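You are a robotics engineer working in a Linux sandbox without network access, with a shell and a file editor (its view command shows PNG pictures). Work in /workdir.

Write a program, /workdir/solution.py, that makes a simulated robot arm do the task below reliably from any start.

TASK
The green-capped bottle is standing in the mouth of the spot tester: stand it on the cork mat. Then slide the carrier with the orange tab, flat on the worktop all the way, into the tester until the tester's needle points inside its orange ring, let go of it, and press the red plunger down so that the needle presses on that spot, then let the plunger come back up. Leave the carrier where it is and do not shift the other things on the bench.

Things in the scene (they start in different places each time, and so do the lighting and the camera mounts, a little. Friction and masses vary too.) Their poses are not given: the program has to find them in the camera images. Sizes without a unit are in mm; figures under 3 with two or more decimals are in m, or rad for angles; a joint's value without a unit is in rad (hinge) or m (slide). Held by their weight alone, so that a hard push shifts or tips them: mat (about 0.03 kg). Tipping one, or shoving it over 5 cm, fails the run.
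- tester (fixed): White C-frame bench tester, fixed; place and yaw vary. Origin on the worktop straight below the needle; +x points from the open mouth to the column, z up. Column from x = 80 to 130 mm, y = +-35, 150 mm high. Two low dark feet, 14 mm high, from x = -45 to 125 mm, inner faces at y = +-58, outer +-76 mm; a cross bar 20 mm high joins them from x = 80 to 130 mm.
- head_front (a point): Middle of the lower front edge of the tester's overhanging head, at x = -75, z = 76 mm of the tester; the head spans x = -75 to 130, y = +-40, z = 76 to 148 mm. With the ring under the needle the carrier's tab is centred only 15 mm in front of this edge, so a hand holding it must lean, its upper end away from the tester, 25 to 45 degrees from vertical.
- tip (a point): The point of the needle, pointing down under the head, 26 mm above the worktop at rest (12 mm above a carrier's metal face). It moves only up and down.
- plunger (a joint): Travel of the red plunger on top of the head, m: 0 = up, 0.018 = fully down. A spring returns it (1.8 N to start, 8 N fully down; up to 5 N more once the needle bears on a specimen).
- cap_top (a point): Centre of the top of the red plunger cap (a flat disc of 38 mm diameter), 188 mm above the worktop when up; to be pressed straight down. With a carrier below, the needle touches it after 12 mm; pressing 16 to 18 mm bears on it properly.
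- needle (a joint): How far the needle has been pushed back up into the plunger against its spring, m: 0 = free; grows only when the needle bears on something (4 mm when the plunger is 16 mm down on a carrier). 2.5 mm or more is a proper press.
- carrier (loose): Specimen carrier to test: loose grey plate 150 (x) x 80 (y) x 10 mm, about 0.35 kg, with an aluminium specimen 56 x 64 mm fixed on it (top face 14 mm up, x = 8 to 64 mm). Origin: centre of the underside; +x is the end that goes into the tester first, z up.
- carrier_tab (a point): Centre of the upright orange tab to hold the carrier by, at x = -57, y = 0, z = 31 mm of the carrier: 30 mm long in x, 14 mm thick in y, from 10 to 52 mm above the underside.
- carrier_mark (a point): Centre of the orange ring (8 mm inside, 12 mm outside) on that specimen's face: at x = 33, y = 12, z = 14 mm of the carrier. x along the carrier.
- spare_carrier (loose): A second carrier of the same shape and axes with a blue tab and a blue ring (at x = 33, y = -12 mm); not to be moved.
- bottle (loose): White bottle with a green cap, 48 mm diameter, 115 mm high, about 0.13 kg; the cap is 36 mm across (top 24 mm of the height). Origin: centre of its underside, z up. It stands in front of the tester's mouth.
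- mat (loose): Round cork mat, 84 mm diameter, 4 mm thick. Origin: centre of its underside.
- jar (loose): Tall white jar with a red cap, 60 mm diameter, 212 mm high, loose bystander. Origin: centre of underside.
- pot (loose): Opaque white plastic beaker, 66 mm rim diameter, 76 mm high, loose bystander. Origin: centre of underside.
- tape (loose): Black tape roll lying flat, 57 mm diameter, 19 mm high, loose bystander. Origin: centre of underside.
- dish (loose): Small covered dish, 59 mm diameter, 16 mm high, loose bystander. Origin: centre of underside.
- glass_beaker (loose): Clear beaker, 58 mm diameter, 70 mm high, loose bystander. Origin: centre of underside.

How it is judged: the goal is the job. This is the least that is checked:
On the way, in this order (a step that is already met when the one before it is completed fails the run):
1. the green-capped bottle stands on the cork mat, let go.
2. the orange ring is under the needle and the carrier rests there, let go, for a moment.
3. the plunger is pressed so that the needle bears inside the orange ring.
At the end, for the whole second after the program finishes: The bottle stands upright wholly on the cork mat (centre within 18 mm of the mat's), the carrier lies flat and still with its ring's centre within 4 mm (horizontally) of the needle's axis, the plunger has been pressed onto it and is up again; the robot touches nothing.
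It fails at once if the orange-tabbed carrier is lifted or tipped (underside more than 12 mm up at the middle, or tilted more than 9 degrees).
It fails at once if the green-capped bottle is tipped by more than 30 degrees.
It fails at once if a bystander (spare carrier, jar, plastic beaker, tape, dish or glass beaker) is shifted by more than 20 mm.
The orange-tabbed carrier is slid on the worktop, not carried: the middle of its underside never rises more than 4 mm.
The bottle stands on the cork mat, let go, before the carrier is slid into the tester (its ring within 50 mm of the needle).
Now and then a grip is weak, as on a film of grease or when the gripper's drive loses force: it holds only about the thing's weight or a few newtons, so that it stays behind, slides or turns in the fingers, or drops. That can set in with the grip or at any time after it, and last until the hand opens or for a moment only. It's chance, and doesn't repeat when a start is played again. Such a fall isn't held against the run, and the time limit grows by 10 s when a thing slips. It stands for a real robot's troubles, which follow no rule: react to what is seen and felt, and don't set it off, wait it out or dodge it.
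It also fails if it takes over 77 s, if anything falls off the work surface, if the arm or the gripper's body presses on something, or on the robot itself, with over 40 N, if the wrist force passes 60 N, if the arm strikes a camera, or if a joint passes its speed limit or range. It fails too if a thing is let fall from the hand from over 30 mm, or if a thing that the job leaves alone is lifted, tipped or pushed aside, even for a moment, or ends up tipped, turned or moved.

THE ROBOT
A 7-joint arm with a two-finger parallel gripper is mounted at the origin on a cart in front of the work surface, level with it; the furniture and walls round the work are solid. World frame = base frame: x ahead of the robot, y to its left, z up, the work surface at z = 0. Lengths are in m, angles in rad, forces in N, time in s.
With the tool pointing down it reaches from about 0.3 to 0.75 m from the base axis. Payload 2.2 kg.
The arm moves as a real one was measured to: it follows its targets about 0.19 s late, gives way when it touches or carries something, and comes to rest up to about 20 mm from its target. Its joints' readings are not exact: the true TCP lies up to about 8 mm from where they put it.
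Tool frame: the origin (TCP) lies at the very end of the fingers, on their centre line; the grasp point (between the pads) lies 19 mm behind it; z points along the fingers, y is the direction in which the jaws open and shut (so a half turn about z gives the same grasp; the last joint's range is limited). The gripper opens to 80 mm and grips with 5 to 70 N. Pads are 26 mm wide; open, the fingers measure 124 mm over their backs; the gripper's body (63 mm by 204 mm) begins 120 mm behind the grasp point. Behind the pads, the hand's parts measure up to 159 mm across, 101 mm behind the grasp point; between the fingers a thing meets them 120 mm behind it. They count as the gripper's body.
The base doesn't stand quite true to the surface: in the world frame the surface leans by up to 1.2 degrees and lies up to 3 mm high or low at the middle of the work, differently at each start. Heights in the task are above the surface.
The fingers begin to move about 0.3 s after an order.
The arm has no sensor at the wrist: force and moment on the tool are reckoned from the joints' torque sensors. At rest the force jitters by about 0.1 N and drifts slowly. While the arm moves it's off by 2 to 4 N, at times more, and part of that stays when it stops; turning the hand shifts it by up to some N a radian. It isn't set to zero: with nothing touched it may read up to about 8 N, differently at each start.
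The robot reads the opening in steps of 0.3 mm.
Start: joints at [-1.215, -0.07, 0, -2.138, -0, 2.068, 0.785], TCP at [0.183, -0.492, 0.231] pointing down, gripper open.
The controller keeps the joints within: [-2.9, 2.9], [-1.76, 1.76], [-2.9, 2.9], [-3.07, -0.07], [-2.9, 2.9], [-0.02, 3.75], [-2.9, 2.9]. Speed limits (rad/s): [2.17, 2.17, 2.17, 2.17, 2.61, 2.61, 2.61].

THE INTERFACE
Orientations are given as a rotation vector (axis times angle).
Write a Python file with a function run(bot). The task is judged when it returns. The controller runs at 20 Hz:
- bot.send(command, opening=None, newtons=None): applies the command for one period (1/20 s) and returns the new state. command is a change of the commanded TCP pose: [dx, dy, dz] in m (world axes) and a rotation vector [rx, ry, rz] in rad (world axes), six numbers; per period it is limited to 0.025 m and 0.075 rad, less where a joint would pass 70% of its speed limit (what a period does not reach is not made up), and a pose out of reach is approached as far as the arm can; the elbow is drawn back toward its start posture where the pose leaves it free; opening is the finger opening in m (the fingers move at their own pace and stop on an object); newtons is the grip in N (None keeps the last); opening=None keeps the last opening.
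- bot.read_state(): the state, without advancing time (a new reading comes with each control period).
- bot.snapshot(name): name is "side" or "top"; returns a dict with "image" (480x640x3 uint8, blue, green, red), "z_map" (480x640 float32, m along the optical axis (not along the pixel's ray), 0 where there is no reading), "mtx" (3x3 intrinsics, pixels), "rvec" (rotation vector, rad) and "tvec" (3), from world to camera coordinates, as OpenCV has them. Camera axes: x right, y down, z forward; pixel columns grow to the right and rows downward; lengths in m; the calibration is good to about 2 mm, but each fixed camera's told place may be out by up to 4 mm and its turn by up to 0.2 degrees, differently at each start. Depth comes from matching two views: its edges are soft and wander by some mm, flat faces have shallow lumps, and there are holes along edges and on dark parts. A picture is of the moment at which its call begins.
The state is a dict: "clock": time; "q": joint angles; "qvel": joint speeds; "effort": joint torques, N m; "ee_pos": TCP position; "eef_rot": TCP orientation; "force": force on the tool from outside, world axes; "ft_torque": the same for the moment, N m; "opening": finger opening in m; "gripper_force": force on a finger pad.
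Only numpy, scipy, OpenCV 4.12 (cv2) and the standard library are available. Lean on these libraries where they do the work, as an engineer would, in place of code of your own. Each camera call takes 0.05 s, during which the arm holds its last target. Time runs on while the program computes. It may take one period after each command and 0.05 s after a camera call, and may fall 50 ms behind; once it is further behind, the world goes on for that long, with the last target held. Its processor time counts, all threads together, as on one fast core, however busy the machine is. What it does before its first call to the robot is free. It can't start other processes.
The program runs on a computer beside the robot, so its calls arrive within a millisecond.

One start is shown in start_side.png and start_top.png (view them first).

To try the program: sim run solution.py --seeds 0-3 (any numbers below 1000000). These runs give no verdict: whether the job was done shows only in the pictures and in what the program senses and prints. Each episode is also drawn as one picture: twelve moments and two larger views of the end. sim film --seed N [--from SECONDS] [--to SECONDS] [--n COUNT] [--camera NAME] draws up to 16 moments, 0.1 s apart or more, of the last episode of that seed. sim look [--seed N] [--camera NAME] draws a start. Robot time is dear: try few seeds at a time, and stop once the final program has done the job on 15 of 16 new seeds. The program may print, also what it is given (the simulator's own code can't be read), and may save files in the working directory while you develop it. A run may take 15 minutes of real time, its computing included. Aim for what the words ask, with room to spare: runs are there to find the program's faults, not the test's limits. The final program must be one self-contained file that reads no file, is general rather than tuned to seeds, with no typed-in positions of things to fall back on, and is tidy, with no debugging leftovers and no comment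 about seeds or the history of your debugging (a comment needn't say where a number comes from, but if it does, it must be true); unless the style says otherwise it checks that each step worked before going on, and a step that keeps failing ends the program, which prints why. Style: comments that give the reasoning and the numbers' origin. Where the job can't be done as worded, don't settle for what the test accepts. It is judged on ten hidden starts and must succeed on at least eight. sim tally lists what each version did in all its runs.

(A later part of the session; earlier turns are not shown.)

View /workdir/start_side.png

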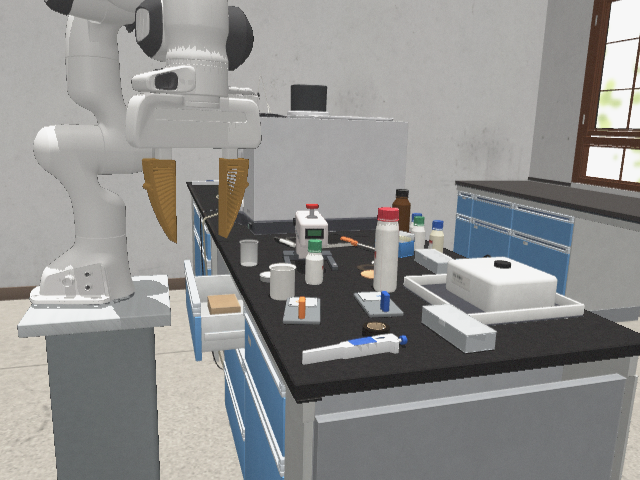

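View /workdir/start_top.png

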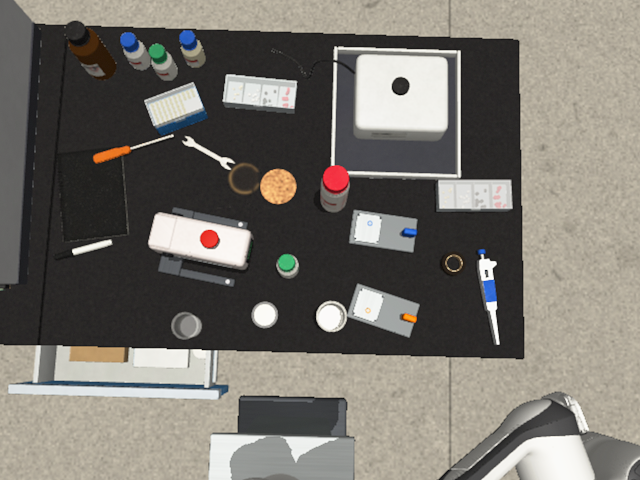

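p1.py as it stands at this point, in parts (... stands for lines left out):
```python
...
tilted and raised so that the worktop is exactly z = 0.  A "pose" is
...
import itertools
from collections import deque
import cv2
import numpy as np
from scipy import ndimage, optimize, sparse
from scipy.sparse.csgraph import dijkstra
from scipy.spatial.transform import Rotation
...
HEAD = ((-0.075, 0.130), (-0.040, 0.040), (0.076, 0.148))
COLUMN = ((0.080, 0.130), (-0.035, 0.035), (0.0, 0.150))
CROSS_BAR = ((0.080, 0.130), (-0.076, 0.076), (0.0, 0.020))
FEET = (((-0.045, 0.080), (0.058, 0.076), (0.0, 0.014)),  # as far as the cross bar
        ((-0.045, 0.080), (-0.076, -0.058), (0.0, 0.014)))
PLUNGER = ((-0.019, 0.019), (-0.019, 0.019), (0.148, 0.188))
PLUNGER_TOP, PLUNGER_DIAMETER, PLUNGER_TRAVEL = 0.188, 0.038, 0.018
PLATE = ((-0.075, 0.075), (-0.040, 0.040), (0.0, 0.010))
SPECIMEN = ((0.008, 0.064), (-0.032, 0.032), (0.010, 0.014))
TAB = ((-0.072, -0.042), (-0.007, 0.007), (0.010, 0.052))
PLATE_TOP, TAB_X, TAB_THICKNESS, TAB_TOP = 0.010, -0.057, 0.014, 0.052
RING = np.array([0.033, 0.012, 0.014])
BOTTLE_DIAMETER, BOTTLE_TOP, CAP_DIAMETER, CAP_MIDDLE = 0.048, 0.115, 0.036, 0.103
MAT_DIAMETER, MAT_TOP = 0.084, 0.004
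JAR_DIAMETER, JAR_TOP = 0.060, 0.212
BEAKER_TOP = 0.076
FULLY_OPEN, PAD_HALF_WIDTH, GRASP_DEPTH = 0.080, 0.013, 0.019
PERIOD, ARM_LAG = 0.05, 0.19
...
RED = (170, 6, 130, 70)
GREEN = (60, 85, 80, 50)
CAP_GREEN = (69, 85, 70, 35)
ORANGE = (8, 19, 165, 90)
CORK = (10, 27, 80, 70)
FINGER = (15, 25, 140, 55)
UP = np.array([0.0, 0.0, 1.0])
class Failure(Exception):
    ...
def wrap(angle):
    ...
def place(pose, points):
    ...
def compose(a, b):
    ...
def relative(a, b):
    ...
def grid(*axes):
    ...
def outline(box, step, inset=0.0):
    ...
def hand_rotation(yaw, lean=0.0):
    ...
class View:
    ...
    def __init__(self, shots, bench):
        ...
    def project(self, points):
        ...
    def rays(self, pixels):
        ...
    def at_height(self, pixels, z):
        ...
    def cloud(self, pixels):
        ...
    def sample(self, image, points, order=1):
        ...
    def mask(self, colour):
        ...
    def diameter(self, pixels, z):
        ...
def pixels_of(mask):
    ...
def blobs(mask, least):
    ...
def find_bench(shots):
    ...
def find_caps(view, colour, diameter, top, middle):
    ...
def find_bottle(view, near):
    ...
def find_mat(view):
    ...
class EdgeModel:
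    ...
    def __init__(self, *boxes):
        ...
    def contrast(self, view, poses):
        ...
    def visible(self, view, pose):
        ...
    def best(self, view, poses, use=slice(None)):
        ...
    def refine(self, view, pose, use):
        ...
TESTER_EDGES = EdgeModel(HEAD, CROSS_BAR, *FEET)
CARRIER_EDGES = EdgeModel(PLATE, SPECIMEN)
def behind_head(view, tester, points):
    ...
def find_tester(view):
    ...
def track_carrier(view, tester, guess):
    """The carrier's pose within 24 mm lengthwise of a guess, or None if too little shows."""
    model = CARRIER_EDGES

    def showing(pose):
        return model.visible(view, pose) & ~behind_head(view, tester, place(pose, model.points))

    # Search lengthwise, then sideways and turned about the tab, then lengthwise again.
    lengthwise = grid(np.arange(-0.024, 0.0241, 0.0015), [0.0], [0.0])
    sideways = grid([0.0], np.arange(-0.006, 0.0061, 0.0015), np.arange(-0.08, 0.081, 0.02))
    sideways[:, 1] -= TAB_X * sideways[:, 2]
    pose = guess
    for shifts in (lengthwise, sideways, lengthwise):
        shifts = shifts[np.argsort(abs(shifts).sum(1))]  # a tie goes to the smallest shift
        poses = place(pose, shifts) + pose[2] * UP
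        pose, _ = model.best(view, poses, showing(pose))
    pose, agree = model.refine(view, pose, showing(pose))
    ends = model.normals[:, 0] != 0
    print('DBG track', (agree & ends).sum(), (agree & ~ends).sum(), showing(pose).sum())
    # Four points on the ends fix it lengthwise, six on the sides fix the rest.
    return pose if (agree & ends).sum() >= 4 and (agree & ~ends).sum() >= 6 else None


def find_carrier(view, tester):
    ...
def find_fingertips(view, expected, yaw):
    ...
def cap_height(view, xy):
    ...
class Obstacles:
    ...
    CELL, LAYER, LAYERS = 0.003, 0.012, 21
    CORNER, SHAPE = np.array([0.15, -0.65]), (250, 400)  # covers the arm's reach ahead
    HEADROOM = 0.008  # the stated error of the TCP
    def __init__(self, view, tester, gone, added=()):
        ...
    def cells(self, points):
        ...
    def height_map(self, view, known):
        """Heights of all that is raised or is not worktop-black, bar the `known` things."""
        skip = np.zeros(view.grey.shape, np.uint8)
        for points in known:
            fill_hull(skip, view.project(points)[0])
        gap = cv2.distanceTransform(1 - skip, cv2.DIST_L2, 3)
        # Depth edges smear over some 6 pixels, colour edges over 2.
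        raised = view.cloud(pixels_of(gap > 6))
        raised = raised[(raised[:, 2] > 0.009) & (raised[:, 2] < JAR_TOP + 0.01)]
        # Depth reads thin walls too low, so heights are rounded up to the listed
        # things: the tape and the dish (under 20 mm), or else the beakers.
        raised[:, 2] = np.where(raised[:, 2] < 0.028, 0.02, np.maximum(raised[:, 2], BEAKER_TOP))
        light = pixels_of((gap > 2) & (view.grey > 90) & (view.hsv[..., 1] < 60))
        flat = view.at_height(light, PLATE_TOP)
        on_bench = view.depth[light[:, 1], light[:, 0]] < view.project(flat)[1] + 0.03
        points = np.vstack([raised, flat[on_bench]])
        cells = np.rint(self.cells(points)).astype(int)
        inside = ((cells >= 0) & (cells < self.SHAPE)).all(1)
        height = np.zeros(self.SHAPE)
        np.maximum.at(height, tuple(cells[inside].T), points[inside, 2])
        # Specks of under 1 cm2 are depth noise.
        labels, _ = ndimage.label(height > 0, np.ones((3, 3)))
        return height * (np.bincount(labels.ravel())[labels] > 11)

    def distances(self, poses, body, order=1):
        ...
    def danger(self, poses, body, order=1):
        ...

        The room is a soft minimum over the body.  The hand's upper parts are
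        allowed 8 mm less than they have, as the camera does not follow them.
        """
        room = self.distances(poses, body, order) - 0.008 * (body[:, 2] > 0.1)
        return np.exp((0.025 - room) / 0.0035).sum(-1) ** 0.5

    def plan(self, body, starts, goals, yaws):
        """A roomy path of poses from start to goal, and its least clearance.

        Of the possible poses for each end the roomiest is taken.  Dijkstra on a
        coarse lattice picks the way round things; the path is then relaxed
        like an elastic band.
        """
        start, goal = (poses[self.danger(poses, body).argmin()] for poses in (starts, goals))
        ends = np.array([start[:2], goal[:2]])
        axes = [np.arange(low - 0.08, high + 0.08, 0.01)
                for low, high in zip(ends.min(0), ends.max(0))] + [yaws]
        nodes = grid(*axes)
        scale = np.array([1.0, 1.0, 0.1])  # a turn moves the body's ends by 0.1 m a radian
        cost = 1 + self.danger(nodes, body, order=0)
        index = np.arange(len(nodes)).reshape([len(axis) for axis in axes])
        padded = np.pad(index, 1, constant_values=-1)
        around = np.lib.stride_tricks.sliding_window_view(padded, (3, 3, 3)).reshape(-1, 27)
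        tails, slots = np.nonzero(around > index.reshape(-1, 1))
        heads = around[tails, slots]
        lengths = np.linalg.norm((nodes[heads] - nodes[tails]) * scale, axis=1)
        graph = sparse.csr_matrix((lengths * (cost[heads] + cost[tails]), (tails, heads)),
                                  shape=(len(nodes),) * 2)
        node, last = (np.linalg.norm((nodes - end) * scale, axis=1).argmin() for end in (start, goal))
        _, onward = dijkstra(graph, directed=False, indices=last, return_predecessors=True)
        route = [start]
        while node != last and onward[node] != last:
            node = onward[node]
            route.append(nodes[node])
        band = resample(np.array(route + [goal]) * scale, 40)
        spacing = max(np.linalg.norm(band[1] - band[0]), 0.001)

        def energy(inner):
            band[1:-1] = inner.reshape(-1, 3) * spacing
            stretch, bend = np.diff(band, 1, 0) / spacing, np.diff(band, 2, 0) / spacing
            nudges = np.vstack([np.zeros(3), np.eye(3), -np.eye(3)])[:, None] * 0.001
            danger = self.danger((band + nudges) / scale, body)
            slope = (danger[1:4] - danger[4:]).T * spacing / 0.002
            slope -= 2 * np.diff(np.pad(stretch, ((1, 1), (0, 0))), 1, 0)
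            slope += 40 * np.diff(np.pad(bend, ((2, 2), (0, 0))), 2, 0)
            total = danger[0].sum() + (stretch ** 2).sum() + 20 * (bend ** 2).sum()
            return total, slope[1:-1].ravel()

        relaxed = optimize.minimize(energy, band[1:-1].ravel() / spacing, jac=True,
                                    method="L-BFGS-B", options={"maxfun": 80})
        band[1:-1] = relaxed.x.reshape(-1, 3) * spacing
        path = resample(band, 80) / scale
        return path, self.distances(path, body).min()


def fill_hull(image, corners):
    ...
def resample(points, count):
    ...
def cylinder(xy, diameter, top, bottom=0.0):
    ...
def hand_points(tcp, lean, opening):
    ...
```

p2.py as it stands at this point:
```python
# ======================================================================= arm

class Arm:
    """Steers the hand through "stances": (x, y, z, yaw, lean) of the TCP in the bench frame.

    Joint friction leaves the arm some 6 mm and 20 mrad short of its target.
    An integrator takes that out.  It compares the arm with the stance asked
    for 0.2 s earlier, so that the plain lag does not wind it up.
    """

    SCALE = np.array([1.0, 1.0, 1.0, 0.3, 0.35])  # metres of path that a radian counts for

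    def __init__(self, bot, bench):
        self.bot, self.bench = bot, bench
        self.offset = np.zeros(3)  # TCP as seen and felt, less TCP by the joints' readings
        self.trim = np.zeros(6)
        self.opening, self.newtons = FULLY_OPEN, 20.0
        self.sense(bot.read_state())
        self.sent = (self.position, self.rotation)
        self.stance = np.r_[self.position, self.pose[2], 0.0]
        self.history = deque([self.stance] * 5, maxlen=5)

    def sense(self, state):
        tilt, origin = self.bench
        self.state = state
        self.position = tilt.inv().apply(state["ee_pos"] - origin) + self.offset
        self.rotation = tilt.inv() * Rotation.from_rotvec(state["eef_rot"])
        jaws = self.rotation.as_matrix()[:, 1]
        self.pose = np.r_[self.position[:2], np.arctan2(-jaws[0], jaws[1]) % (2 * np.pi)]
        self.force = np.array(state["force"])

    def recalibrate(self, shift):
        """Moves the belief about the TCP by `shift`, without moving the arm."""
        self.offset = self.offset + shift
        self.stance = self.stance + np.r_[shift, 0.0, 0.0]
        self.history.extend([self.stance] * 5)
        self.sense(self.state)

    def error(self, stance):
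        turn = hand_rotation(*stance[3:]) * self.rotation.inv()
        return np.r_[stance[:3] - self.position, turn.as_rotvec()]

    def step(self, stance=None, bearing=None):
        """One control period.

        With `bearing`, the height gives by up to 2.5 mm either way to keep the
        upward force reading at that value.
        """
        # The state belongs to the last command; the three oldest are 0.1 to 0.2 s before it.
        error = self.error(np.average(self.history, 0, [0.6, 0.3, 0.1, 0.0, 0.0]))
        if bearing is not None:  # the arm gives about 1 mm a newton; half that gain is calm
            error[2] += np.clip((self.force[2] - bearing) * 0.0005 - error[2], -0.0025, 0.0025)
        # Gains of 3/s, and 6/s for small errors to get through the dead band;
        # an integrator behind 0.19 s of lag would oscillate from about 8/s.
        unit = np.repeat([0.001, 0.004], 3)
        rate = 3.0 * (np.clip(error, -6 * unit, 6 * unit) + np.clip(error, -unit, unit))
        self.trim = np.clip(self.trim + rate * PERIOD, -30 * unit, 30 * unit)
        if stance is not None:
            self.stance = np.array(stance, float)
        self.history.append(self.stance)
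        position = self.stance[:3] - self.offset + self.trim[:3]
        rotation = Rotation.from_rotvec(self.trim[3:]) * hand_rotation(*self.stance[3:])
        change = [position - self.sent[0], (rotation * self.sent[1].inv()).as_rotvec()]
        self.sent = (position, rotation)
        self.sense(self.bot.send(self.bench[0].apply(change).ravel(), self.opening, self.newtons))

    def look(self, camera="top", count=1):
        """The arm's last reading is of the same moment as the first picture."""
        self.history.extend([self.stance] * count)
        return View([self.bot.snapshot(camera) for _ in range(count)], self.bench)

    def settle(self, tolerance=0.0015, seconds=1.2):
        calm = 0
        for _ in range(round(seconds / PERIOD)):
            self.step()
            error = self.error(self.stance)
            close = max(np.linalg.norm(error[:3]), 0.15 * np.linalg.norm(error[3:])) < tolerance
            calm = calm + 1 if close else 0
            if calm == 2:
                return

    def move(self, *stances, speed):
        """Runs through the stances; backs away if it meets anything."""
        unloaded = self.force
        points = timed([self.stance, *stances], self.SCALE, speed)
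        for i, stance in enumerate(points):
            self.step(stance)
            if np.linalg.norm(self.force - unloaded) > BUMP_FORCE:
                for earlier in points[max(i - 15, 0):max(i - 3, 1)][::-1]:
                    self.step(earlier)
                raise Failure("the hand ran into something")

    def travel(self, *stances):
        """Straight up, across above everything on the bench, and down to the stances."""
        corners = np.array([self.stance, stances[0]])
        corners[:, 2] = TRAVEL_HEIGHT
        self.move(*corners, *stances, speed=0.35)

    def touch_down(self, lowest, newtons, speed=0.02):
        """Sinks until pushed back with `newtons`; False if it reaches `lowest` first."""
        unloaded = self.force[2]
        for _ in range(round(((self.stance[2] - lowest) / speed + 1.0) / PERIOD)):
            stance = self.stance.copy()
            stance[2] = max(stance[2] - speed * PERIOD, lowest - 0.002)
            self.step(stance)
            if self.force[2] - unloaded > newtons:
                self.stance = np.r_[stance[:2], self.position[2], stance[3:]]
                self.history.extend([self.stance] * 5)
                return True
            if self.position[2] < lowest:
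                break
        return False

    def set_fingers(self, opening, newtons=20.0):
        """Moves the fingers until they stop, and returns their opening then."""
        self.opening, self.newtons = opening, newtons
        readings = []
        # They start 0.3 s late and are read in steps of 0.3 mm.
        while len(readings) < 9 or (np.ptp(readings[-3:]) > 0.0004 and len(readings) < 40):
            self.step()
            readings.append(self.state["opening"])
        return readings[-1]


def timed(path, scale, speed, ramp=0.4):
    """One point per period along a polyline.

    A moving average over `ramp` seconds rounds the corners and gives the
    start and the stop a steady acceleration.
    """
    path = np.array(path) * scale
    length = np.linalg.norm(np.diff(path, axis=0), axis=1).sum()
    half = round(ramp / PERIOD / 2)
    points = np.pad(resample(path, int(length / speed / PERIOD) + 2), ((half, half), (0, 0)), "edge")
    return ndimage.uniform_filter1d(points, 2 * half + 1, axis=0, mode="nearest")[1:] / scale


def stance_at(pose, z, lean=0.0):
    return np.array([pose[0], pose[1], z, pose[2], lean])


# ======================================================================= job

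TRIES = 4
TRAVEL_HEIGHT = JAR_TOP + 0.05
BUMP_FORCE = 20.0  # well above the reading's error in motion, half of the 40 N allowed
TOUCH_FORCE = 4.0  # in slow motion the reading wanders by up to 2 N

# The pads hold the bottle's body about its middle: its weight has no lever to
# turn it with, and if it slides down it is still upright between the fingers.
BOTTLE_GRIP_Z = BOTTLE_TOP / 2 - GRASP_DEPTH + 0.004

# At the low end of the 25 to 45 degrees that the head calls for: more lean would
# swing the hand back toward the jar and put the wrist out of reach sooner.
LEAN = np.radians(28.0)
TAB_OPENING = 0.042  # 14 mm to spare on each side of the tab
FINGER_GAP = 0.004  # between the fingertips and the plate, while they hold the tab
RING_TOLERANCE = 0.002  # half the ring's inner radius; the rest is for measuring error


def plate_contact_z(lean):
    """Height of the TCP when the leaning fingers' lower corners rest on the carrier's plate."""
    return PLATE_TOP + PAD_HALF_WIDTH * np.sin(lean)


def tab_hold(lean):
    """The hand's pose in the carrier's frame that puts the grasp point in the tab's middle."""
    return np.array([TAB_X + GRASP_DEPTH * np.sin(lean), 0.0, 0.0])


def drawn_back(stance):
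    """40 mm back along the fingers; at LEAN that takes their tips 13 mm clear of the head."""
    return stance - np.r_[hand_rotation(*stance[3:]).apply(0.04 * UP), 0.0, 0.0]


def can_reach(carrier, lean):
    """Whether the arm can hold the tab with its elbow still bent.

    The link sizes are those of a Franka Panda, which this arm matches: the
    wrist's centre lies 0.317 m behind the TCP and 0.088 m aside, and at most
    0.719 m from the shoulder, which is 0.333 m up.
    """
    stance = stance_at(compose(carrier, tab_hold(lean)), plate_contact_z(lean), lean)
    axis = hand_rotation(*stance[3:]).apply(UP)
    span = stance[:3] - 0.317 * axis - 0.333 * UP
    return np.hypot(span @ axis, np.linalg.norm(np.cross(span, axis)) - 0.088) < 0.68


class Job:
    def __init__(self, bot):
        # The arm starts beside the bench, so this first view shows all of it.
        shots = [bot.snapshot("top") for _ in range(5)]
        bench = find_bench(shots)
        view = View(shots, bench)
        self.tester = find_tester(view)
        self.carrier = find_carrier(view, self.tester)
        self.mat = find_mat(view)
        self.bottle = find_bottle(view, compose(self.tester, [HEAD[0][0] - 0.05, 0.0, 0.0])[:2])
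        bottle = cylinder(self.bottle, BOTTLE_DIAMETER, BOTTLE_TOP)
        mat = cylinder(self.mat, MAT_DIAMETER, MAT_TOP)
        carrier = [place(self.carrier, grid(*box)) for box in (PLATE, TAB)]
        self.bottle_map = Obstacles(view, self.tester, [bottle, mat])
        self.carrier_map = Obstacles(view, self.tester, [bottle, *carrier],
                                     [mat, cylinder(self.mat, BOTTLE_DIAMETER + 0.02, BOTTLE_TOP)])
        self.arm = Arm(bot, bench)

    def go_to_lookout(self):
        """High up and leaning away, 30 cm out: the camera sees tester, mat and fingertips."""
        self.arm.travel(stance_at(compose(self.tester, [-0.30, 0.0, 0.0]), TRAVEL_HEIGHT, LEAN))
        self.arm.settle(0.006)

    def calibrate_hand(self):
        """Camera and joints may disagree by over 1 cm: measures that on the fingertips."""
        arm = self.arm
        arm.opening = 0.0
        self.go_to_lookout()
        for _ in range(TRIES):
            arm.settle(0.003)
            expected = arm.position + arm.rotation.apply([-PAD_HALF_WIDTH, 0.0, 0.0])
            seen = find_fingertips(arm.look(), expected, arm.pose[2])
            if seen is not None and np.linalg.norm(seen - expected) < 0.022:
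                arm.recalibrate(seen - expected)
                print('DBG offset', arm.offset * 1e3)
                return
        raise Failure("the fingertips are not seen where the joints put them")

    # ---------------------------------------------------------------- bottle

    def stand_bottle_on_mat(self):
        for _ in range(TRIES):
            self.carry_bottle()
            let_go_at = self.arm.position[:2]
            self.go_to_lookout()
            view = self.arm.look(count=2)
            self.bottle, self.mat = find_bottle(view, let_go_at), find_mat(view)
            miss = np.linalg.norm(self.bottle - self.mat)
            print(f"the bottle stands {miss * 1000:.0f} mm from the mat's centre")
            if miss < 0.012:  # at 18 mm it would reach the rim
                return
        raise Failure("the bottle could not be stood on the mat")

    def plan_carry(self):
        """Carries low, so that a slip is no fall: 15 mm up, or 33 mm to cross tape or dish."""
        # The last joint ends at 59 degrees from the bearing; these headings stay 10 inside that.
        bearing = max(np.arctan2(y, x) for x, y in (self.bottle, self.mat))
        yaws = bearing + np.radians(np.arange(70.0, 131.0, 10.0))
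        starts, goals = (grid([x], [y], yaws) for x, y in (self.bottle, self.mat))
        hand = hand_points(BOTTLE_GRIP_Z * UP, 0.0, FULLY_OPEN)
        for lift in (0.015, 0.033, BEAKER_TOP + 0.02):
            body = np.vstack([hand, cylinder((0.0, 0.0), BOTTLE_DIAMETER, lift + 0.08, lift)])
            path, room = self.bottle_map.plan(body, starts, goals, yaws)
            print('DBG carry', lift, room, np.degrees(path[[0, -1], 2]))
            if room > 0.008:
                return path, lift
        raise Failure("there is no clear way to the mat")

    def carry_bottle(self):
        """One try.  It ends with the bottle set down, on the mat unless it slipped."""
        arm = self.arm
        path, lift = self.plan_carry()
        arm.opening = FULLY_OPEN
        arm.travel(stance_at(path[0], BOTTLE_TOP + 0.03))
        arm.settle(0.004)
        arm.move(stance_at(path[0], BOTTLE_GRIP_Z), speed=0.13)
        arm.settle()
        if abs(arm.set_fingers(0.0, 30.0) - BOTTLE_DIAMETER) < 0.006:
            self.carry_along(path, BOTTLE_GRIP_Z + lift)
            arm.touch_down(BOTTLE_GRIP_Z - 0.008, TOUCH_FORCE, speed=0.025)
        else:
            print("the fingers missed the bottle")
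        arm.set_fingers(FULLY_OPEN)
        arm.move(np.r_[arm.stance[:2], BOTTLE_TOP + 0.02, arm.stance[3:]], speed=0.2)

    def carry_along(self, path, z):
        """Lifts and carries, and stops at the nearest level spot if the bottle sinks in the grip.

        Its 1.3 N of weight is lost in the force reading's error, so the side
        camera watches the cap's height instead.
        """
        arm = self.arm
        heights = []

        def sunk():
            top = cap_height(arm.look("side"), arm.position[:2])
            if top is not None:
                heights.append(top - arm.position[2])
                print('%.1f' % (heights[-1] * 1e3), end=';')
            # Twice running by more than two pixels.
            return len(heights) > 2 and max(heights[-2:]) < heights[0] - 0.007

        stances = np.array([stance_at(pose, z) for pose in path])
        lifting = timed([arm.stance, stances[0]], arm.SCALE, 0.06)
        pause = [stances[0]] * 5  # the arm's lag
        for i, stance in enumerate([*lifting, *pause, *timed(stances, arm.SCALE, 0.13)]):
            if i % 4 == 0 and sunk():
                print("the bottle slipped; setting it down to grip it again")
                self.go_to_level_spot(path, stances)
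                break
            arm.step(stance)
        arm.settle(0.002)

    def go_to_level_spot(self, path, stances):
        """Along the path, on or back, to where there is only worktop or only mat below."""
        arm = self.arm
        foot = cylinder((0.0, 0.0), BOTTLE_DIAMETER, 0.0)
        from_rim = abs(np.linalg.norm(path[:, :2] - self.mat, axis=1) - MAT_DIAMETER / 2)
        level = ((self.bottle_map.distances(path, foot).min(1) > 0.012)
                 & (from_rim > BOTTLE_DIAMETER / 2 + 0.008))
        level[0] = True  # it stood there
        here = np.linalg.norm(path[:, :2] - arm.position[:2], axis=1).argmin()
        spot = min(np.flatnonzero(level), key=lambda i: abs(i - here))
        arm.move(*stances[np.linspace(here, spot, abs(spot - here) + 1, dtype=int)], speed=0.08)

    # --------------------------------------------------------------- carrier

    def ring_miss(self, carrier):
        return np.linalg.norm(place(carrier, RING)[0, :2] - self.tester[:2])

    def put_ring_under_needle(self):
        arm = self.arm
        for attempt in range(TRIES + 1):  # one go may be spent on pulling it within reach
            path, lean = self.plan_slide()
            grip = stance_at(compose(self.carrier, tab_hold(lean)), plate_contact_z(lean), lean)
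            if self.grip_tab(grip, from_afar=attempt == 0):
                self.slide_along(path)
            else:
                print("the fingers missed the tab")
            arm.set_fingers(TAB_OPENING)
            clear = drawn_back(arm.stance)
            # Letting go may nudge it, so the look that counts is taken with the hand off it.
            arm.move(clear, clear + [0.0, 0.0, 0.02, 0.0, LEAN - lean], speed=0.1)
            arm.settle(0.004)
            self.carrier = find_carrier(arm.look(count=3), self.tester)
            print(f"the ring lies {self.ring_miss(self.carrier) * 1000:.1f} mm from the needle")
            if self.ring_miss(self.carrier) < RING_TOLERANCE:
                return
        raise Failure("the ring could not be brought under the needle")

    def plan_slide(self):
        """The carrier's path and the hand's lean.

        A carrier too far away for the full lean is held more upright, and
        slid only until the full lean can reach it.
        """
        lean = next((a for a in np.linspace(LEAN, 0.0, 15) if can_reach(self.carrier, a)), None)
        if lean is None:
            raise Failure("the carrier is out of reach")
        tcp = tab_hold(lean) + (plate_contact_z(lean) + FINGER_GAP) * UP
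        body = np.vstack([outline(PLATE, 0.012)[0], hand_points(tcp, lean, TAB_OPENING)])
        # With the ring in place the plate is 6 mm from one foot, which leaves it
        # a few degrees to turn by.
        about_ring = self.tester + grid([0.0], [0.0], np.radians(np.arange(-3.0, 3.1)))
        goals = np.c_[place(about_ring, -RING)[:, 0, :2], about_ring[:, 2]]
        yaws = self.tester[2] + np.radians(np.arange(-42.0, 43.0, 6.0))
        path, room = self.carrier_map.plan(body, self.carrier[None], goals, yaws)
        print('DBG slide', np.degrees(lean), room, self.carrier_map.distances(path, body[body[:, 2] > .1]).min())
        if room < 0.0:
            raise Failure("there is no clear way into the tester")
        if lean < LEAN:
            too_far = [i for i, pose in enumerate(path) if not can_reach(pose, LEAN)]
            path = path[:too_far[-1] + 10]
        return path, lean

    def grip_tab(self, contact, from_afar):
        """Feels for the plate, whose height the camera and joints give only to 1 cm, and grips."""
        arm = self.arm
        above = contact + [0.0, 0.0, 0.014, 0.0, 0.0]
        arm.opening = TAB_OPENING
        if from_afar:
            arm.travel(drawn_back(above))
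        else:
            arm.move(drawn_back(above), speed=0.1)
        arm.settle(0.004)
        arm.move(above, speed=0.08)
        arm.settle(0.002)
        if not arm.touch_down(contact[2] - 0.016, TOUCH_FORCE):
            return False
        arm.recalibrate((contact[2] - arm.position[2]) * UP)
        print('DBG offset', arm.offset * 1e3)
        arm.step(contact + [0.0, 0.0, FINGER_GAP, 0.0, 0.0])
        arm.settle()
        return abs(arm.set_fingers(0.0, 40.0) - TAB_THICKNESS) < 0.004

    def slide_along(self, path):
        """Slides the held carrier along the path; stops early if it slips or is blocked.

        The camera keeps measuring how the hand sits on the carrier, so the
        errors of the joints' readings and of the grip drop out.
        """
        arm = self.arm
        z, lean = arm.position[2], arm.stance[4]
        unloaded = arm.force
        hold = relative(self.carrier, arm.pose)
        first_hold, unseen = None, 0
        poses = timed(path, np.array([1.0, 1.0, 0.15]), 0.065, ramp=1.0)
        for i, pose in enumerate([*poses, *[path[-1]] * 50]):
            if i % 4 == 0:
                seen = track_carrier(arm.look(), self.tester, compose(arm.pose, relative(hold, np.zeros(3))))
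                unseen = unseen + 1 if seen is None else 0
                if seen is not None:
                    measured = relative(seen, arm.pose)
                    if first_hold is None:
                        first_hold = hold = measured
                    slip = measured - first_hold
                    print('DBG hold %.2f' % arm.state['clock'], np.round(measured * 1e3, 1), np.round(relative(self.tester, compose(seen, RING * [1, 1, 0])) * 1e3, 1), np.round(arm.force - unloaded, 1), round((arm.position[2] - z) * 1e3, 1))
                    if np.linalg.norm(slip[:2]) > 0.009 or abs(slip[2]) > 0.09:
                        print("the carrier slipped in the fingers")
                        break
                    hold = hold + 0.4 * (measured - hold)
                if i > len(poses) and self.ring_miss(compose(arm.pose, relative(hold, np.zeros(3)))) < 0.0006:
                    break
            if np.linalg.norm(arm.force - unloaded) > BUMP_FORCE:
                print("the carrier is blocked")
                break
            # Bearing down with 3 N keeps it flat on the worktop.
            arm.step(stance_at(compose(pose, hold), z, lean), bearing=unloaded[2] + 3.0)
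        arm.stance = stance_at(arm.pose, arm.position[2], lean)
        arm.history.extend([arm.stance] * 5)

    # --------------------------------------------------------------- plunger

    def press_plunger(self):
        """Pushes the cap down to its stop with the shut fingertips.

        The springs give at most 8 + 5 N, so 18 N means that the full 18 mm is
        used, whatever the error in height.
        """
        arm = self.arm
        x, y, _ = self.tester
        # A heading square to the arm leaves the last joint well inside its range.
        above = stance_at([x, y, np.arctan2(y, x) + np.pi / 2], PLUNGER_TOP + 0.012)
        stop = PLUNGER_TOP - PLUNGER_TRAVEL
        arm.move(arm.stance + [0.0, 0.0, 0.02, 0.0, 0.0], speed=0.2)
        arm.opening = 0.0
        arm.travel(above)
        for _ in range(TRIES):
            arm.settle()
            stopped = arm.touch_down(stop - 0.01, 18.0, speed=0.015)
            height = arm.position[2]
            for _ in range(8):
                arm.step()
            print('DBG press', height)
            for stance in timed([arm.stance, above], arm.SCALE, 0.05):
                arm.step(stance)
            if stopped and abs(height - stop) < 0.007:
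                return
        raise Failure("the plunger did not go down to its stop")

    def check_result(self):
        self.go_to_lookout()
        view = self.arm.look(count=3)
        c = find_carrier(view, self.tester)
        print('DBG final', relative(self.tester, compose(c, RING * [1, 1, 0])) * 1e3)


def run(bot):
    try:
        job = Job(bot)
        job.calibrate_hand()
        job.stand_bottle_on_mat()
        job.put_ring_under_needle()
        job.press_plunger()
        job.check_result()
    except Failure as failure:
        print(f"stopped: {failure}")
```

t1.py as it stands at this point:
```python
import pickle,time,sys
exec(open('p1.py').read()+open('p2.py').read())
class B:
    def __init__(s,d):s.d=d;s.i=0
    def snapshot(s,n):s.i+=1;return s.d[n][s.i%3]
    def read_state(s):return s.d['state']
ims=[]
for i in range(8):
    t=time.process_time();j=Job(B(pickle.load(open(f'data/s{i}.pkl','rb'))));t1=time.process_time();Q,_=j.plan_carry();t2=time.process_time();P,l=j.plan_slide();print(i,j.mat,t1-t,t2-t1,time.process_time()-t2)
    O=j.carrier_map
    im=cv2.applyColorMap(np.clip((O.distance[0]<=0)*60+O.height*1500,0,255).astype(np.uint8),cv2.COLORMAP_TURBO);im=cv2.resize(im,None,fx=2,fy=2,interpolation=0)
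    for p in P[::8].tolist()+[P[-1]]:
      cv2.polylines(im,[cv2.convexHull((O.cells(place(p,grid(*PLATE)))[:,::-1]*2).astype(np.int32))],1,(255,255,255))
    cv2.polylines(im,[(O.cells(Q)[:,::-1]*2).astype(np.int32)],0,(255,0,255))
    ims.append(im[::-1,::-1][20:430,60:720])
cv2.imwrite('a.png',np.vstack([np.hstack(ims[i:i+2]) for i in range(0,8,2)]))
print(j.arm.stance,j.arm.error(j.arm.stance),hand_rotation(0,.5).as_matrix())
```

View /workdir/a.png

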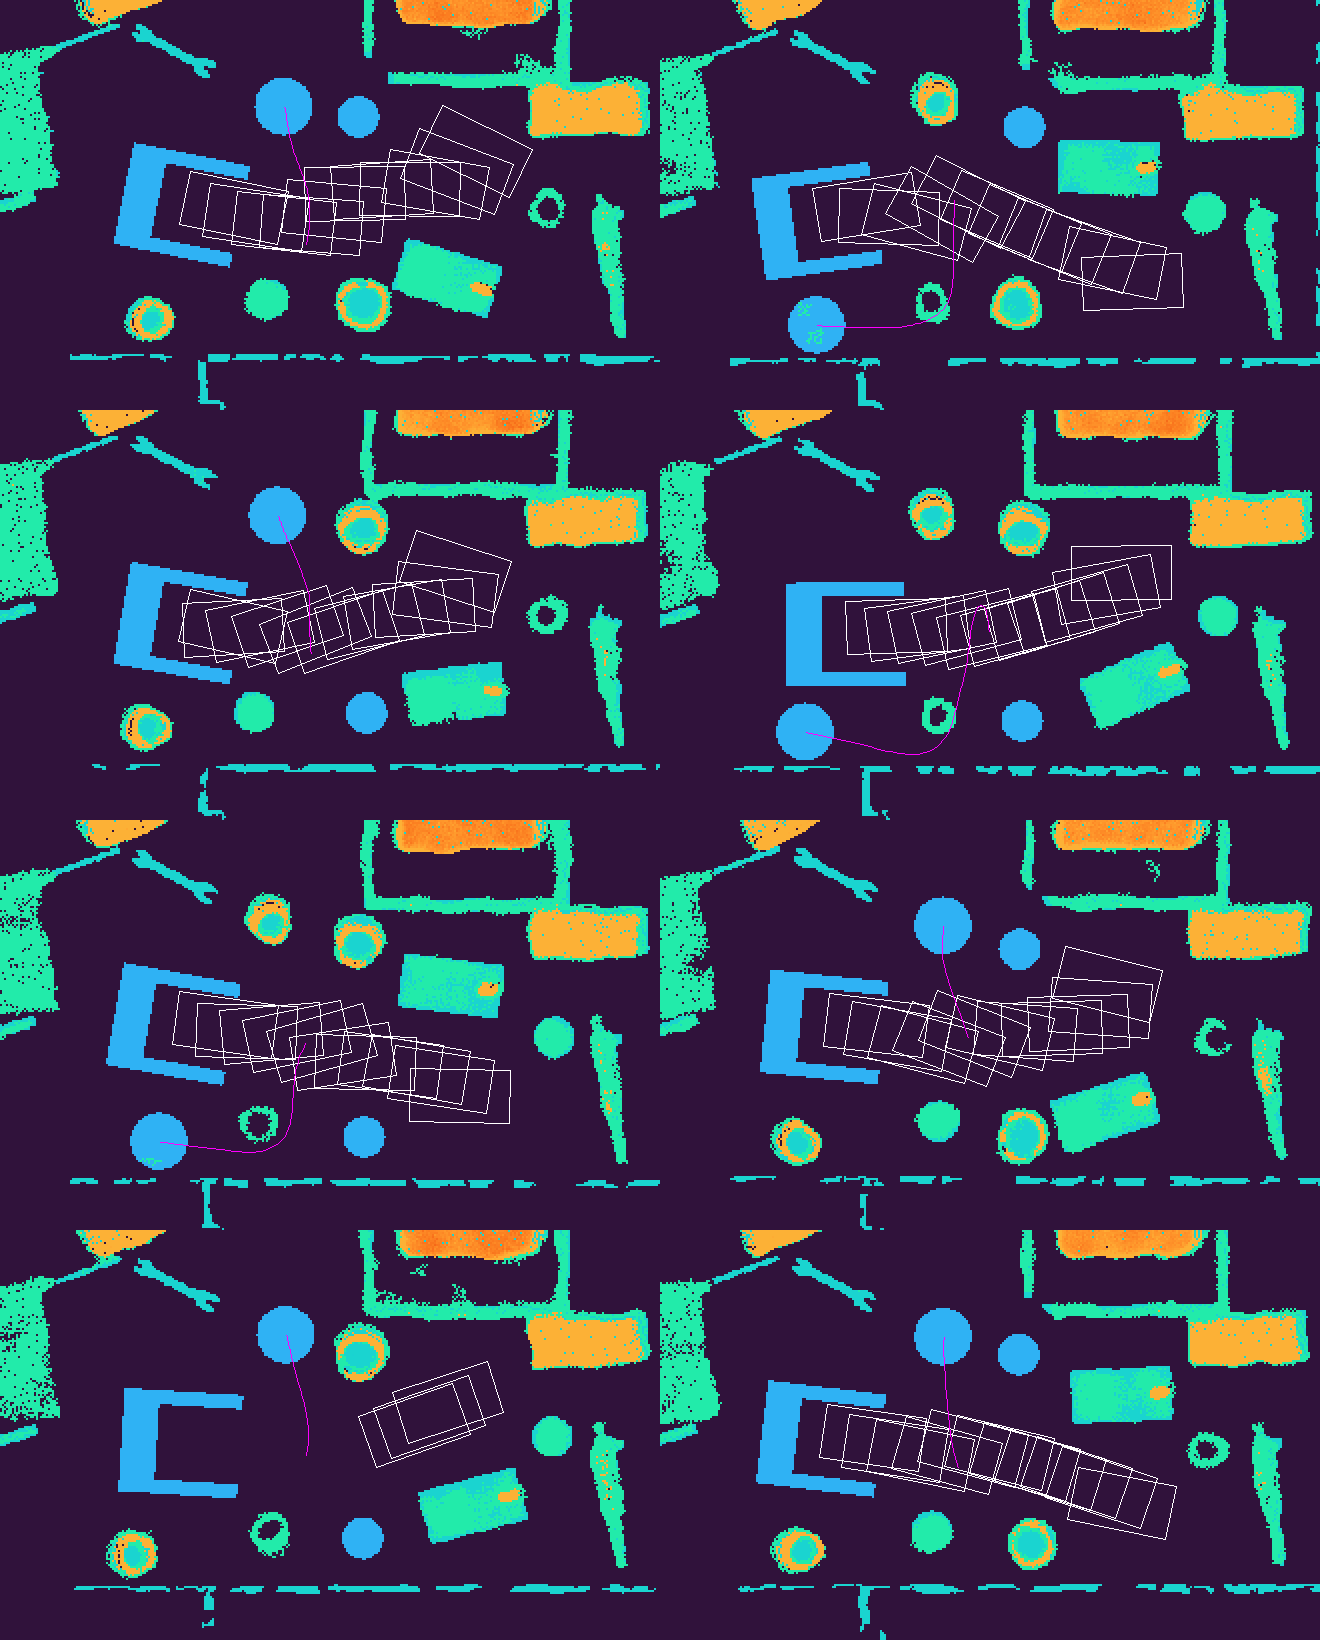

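```bash
cd /workdir; cat > ed.py <<'E'
class F:
    def __init__(s,n): s.n=n; s.s=open(n).read()
    def rep(s,a,b):
        assert s.s.count(a)==1,(s.s.count(a),a)
        s.s=s.s.replace(a,b)
    def between(s,a,b,new):
        i=s.s.index(a);j=s.s.index(b,i) if b else len(s.s);s.s=s.s[:i]+new+s.s[j:]
    def save(s): open(s.n,'w').write(s.s)
E
cat p1.py p2.py > dev.py; python3 - <<'E'
from ed import F
f=F('dev.py')
f.rep('''    def plan(self, body, starts, goals, yaws):''','''    def roomiest(self, poses, body):
        return poses[self.danger(poses, body).argmin()]

    def plan(self, body, start, goal, yaws):''')
f.between("        Of the possible poses","        ends = np.array",'''        Dijkstra on a coarse lattice picks the way round things; the path is
        then relaxed like an elastic band.
        """
''')
f.between("        light = pixels_of","        cells = np.rint",'''        every = pixels_of(np.ones(skip.shape))
        level = view.at_height(every, PLATE_TOP)
        past_edge = view.depth.ravel() > view.project(level)[1] + 0.04
        light = ((gap > 2) & (view.grey > 90) & (view.hsv[..., 1] < 60)).ravel()
        # A 3 cm kerb stands in for the bench's edge, so that nothing is carried over it.
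        points = np.vstack([raised, level[light], level[past_edge] + 0.02 * UP])
''')
f.between("        starts, goals = (grid([x]","            print('DBG carry'",'''        open_hand = hand_points(BOTTLE_GRIP_Z * UP, 0.0, FULLY_OPEN)
        start, goal = (self.bottle_map.roomiest(grid([x], [y], yaws), open_hand)
                       for x, y in (self.bottle, self.mat))
        print('DBG ends', self.bottle_map.distances(np.array([start, goal]), open_hand).min(1))
        for lift in (0.015, 0.033, BEAKER_TOP + 0.02):
            body = np.vstack([hand_points((BOTTLE_GRIP_Z + lift) * UP, 0.0, BOTTLE_DIAMETER),
                              cylinder((0.0, 0.0), BOTTLE_DIAMETER, lift + BOTTLE_TOP, lift)])
            path, room = self.bottle_map.plan(body, start, goal, yaws)
''')
f.rep("        path, room = self.carrier_map.plan(body, self.carrier[None], goals, yaws)","        goal = self.carrier_map.roomiest(goals, body)\n        path, room = self.carrier_map.plan(body, self.carrier, goal, yaws)")
f.rep("showing(pose).sum())","showing(pose).sum(), end=' ')")
f.save()
E
sed -i "s/exec(open('p1.py').read()+open('p2.py').read())/exec(open('dev.py').read())/" t1.py; OMP_NUM_THREADS=1 python3 t1.py | grep -E "carry|ends"; cat dev.py wrap.py > try.py; sim run try.py --seeds 0
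```

```text
DBG track 55 87 149 DBG ends [0.05771171 0.05174224]
DBG carry 0.015 0.04399651560215283 [72.6484405 82.6484405]
DBG track 45 88 151 DBG ends [0.05174955 0.02131096]
DBG carry 0.015 0.010106108712239026 [110.40450927 160.40450927]
DBG track 55 88 149 DBG ends [0.04603846 0.06255562]
DBG carry 0.015 0.04603845709284221 [ 73.40185169 113.40185169]
DBG track 46 66 149 DBG ends [0.01984093 0.02072263]
DBG carry 0.015 -0.004863462848875625 [151.98993866 161.98993866]
DBG carry 0.033 0.02582353491613864 [151.98993866 161.98993866]
DBG track 54 71 150 DBG ends [0.03100526 0.02917813]
DBG carry 0.015 0.0006840316575412292 [ 99.62281505 159.62281505]
DBG carry 0.033 0.03031077167152453 [ 99.62281505 159.62281505]
DBG track 53 79 149 DBG ends [0.05495051 0.05714816]
DBG carry 0.015 0.05223708767916043 [112.74688045  82.74688045]
DBG track 47 74 150 DBG ends [0.04482562 0.05679837]
DBG carry 0.015 0.04023679521969012 [ 72.39321463 102.39321463]
DBG track 49 83 150 DBG ends [0.06264331 0.05470809]
DBG carry 0.015 0.046957474230662474 [92.73574224 72.73574224]
seed 0: stopped at 44.56 s: the program stopped with an error, or used up its computing time (44.56 s, 0.96 s of it while the program computed)
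  peaks (forces smoothed over 0.04 s; joint_speed as a share of its limit): {'wrist_N': 6.74, 'joint_speed': 0.54}
  printed:
    Traceback (most recent call last):
      File "/workdir/try.py", line 1026, in run
        pickle.dump((r.L,r.S),open(f'data/r{h}.pkl','wb'))
        ~~~~~~~~~~~^^^^^^^^^^^^^^^^^^^^^^^^^^^^^^^^^^^^^^^
    OSError: [Errno 27] File too large
    DBG tester [-0.02753977 -0.88378696  8.22194853] 125 143
    DBG track 55 87 149 DBG offset [5.32784525 5.4263689  0.        ]
    DBG ends [0.05774886 0.05265053]
    DBG carry 0.015 0.04425232605562032 [72.6482033 82.6482033]
    DBG cap 138 72.9;DBG cap 156 74.8;DBG cap 142 74.7;DBG cap 161 74.6;DBG cap 159 75.6;DBG cap 153 74.6;DBG cap 163 75.4;DBG cap 144 70.9;DBG cap 160 74.9;DBG cap 165 74.2;DBG cap 153 73.7;DBG cap 128 74.1;DBG cap 122 74.9;DBG cap 116 72.9;DBG cap 94 71.7;DBG cap 77 69.2;DBG cap 84 69.8;DBG cap 75 71.1;DBG cap 67 67.3;DBG cap 73 67.2;DBG cap 86 68.4;DBG cap 89 69.6;DBG cap 101 68.6;DBG cap 80 70.1;DBG cap 54 70.7;the bottle stands 5 mm from the mat's centre
    DBG slide 28.0 0.0049295728776921595 0.03602254863624783
    DBG offset [ 5.32784525  5.4263689  -2.96176524]
    DBG track 46 84 137 DBG hold 30.31 [-47.6  -2.6  19.7] [-336.2 -163.3 -271.2] [0. 0. 0.] 0.0
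    DBG track 46 86 137 DBG hold 30.56 [-47.7  -2.6  21.1] [-336.2 -163.  -267.6] [-0.1 -0.6 -0.2] 0.0
    DBG track 46 84 137 DBG hold 30.81 [-47.6  -2.6  21.1] [-336.1 -162.5 -263.6] [ 0.3 -0.6  0.8] -0.0
    DBG track 46 84 136 DBG hold 31.06 [-47.6  -2.7  23. ] [-335.7 -161.7 -257.9] [-0.3 -1.1  0.3] -0.0
    DBG track 45 83 137 DBG hold 31.31 [-47.5  -2.7  21.1] [-333.6 -159.1 -237.3] [ 1.1 -1.6  3.6] -0.3
    DBG track 45 85 136 DBG hold 31.56 [-47.4  -2.7  20.7] [-328.7 -153.1 -213.3] [-0.5 -1.6  4.7] -0.4
    DBG track 45 82 136 DBG hold 31.81 [-47.7  -2.7  19.7] [-319.4 -140.3 -177. ] [-0.2 -1.6  4.6] -0.5
    DBG track 44 83 136 DBG hold 32.06 [-47.8  -2.8  21.7] [-311.  -126.4 -139.8] [ 0.3 -0.1  3.8] -0.6
    DBG track 44 83 136 DBG hold 32.31 [-48.1  -2.7  21.6] [-304.2 -112.6  -94.6] [-0.1  0.6  2.8] -0.6
    DBG track 41 80 136 DBG hold 32.56 [-48.2  -2.7  20.6] [-298.8 -101.1  -43.8] [-1.  -1.2  2.1] -0.7
    DBG track 41 83 135 DBG hold 32.81 [-48.4  -2.9  20.5] [-292.5  -92.5    6.9] [-3.  -1.3  4.7] -0.8
    DBG track 42 80 135 DBG hold 33.06 [-48.6  -3.   20.7] [-282.4  -84.9   61.2] [-3.3 -0.2  4.5] -0.8
    DBG track 40 81 136 DBG hold 33.31 [-48.8  -3.1  19.1] [-271.5  -78.6  113. ] [-1.7  1.   2.2] -0.8
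    DBG track 38 79 136 DBG hold 33.56 [-49.   -3.3  20.4] [-262.   -73.6  154.9] [-3.5  1.2 -0.4] -0.8
    DBG track 45 82 136 DBG hold 33.81 [-49.5  -3.4  20.3] [-252.7  -69.8  191.8] [-3.8  1.3  1.2] -0.8
    DBG track 42 76 136 DBG hold 34.06 [-49.3  -3.5  14.6] [-244.2  -67.7  226.9] [-4.2  0.3  1.4] -0.8
    DBG track 38 81 136 DBG hold 34.31 [-49.3  -3.6  14.8] [-233.9  -67.2  247. ] [-4.   0.6  1.9] -0.8
    DBG track 40 78 136 DBG hold 34.56 [-49.3  -3.6  13.5] [-222.4  -66.7  267.9] [-5.   0.2  5.6] -0.9
    DBG track 37 82 136 DBG hold 34.81 [-49.1  -3.6  13.7] [-212.6  -64.   280.9] [-3.  -0.5  6.2] -1.0
    DBG track 38 79 131 DBG hold 35.06 [-48.9  -3.7  14.9] [-198.3  -58.8  265.2] [-2.8  0.7  3.1] -1.0
    DBG track 42 77 133 DBG hold 35.31 [-48.9  -3.5  13.6] [-182.1  -52.4  234. ] [-4.2  0.7  4.2] -1.0
    DBG track 39 82 131 DBG hold 35.56 [-48.4  -3.4  17.3] [-170.9  -46.3  192.5] [-2.5 -0.4  3.5] -1.0
    DBG track 36 80 133 DBG hold 35.81 [-48.5  -3.4  18.2] [-163.2  -39.2  158.3] [-3.8  0.5  3.4] -1.1
    DBG track 39 79 133 DBG hold 36.06 [-48.5  -3.3  18.5] [-156.9  -31.2  136.7] [-1.   0.8  4.4] -1.1
    DBG track 37 80 133 DBG hold 36.31 [-48.4  -3.2  19.5] [-149.8  -22.   122.4] [-1.7  1.8  1.5] -1.1
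    DBG track 31 78 133 DBG hold 36.56 [-48.4  -3.3  21.6] [-141.7  -12.9  110.9] [-1.7  0.6  2.8] -1.1
    DBG track 37 74 130 DBG hold 36.81 [-48.5  -3.2  20.9] [-133.    -4.7  106.9] [-2.2  0.2  3.3] -1.1
    DBG track 38 75 128 DBG hold 37.06 [-48.3  -3.3  21. ] [-123.5    2.2  109.1] [-1.8 -0.1  1.5] -1.2
    DBG track 23 73 107 DBG hold 37.31 [-48.1  -3.3  19.4] [-112.7    7.6  117.4] [-3.3 -2.   3.7] -1.2
    DBG track 12 68 87 DBG hold 37.56 [-47.8  -3.6  19.3] [-100.1   11.2  120.2] [-2.8 -0.9  3.3] -1.2
    DBG track 11 57 77 DBG hold 37.81 [-47.7  -3.6  17.3] [-87.6  13.  118.1] [-4.3 -0.2  4.4] -1.2
    DBG track 9 42 63 DBG hold 38.06 [-47.8  -3.7  16.4] [-73.8  12.6  99.8] [-4.5  0.5  2.4] -1.2
    DBG track 12 25 43 DBG hold 38.31 [-47.6  -3.5  10.2] [-60.2  10.8  81.4] [-1.6 -0.7  2.2] -1.1
    DBG track 0 15 16 DBG track 0 10 11 DBG track 0 1 1 DBG track 0 0 0 DBG track 0 0 0 DBG track 0 0 0 DBG track 0 0 0 DBG track 0 0 0 DBG track 0 0 0 DBG track 0 0 0 DBG track 0 0 0 DBG track 0 0 0 DBG track 3 0 86 stopped: the carrier with the orange tab is not to be seen
    log 56962
seed 0 drawn, picture: /workdir/pics/film_10_0.png
1 run
```

View /workdir/pics/film_10_0.png

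```bash
cd /workdir; ls -la data; wc -l dev.py; rm data/r*.pkl; sim film --seed 0 --from 37.5 --to 42 --n 6 --camera top
```

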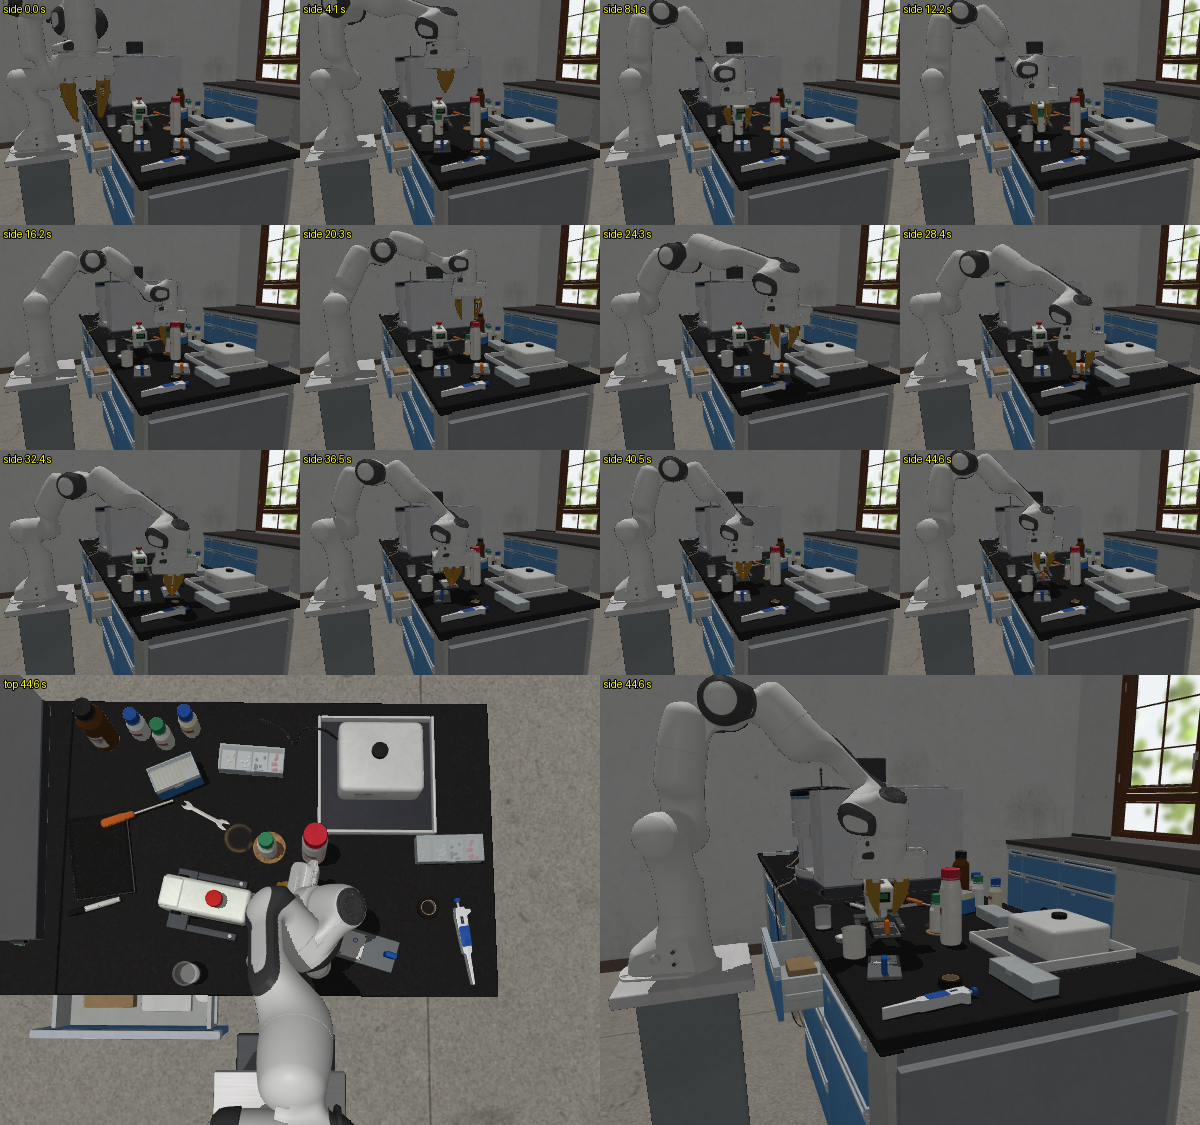

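```text
total 200088
drwxr-xr-x 2 agent agent     4096 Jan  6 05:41 .
drwxr-xr-x 4 agent agent     4096 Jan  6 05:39 ..
-rw-r--r-- 1 agent agent 34520266 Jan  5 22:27 e5696.pkl
-rw-r--r-- 1 agent agent 67108864 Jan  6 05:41 r56962.pkl
-rw-r--r-- 1 agent agent 12905165 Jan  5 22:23 s0.pkl
-rw-r--r-- 1 agent agent 12905165 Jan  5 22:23 s1.pkl
-rw-r--r-- 1 agent agent 12905165 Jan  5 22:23 s2.pkl
-rw-r--r-- 1 agent agent 12905165 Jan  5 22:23 s3.pkl
-rw-r--r-- 1 agent agent 12905165 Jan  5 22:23 s4.pkl
-rw-r--r-- 1 agent agent 12905165 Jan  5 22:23 s5.pkl
-rw-r--r-- 1 agent agent 12905165 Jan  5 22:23 s6.pkl
-rw-r--r-- 1 agent agent 12905165 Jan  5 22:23 s7.pkl
1005 dev.py
picture: /workdir/pics/part_0_0.png
```

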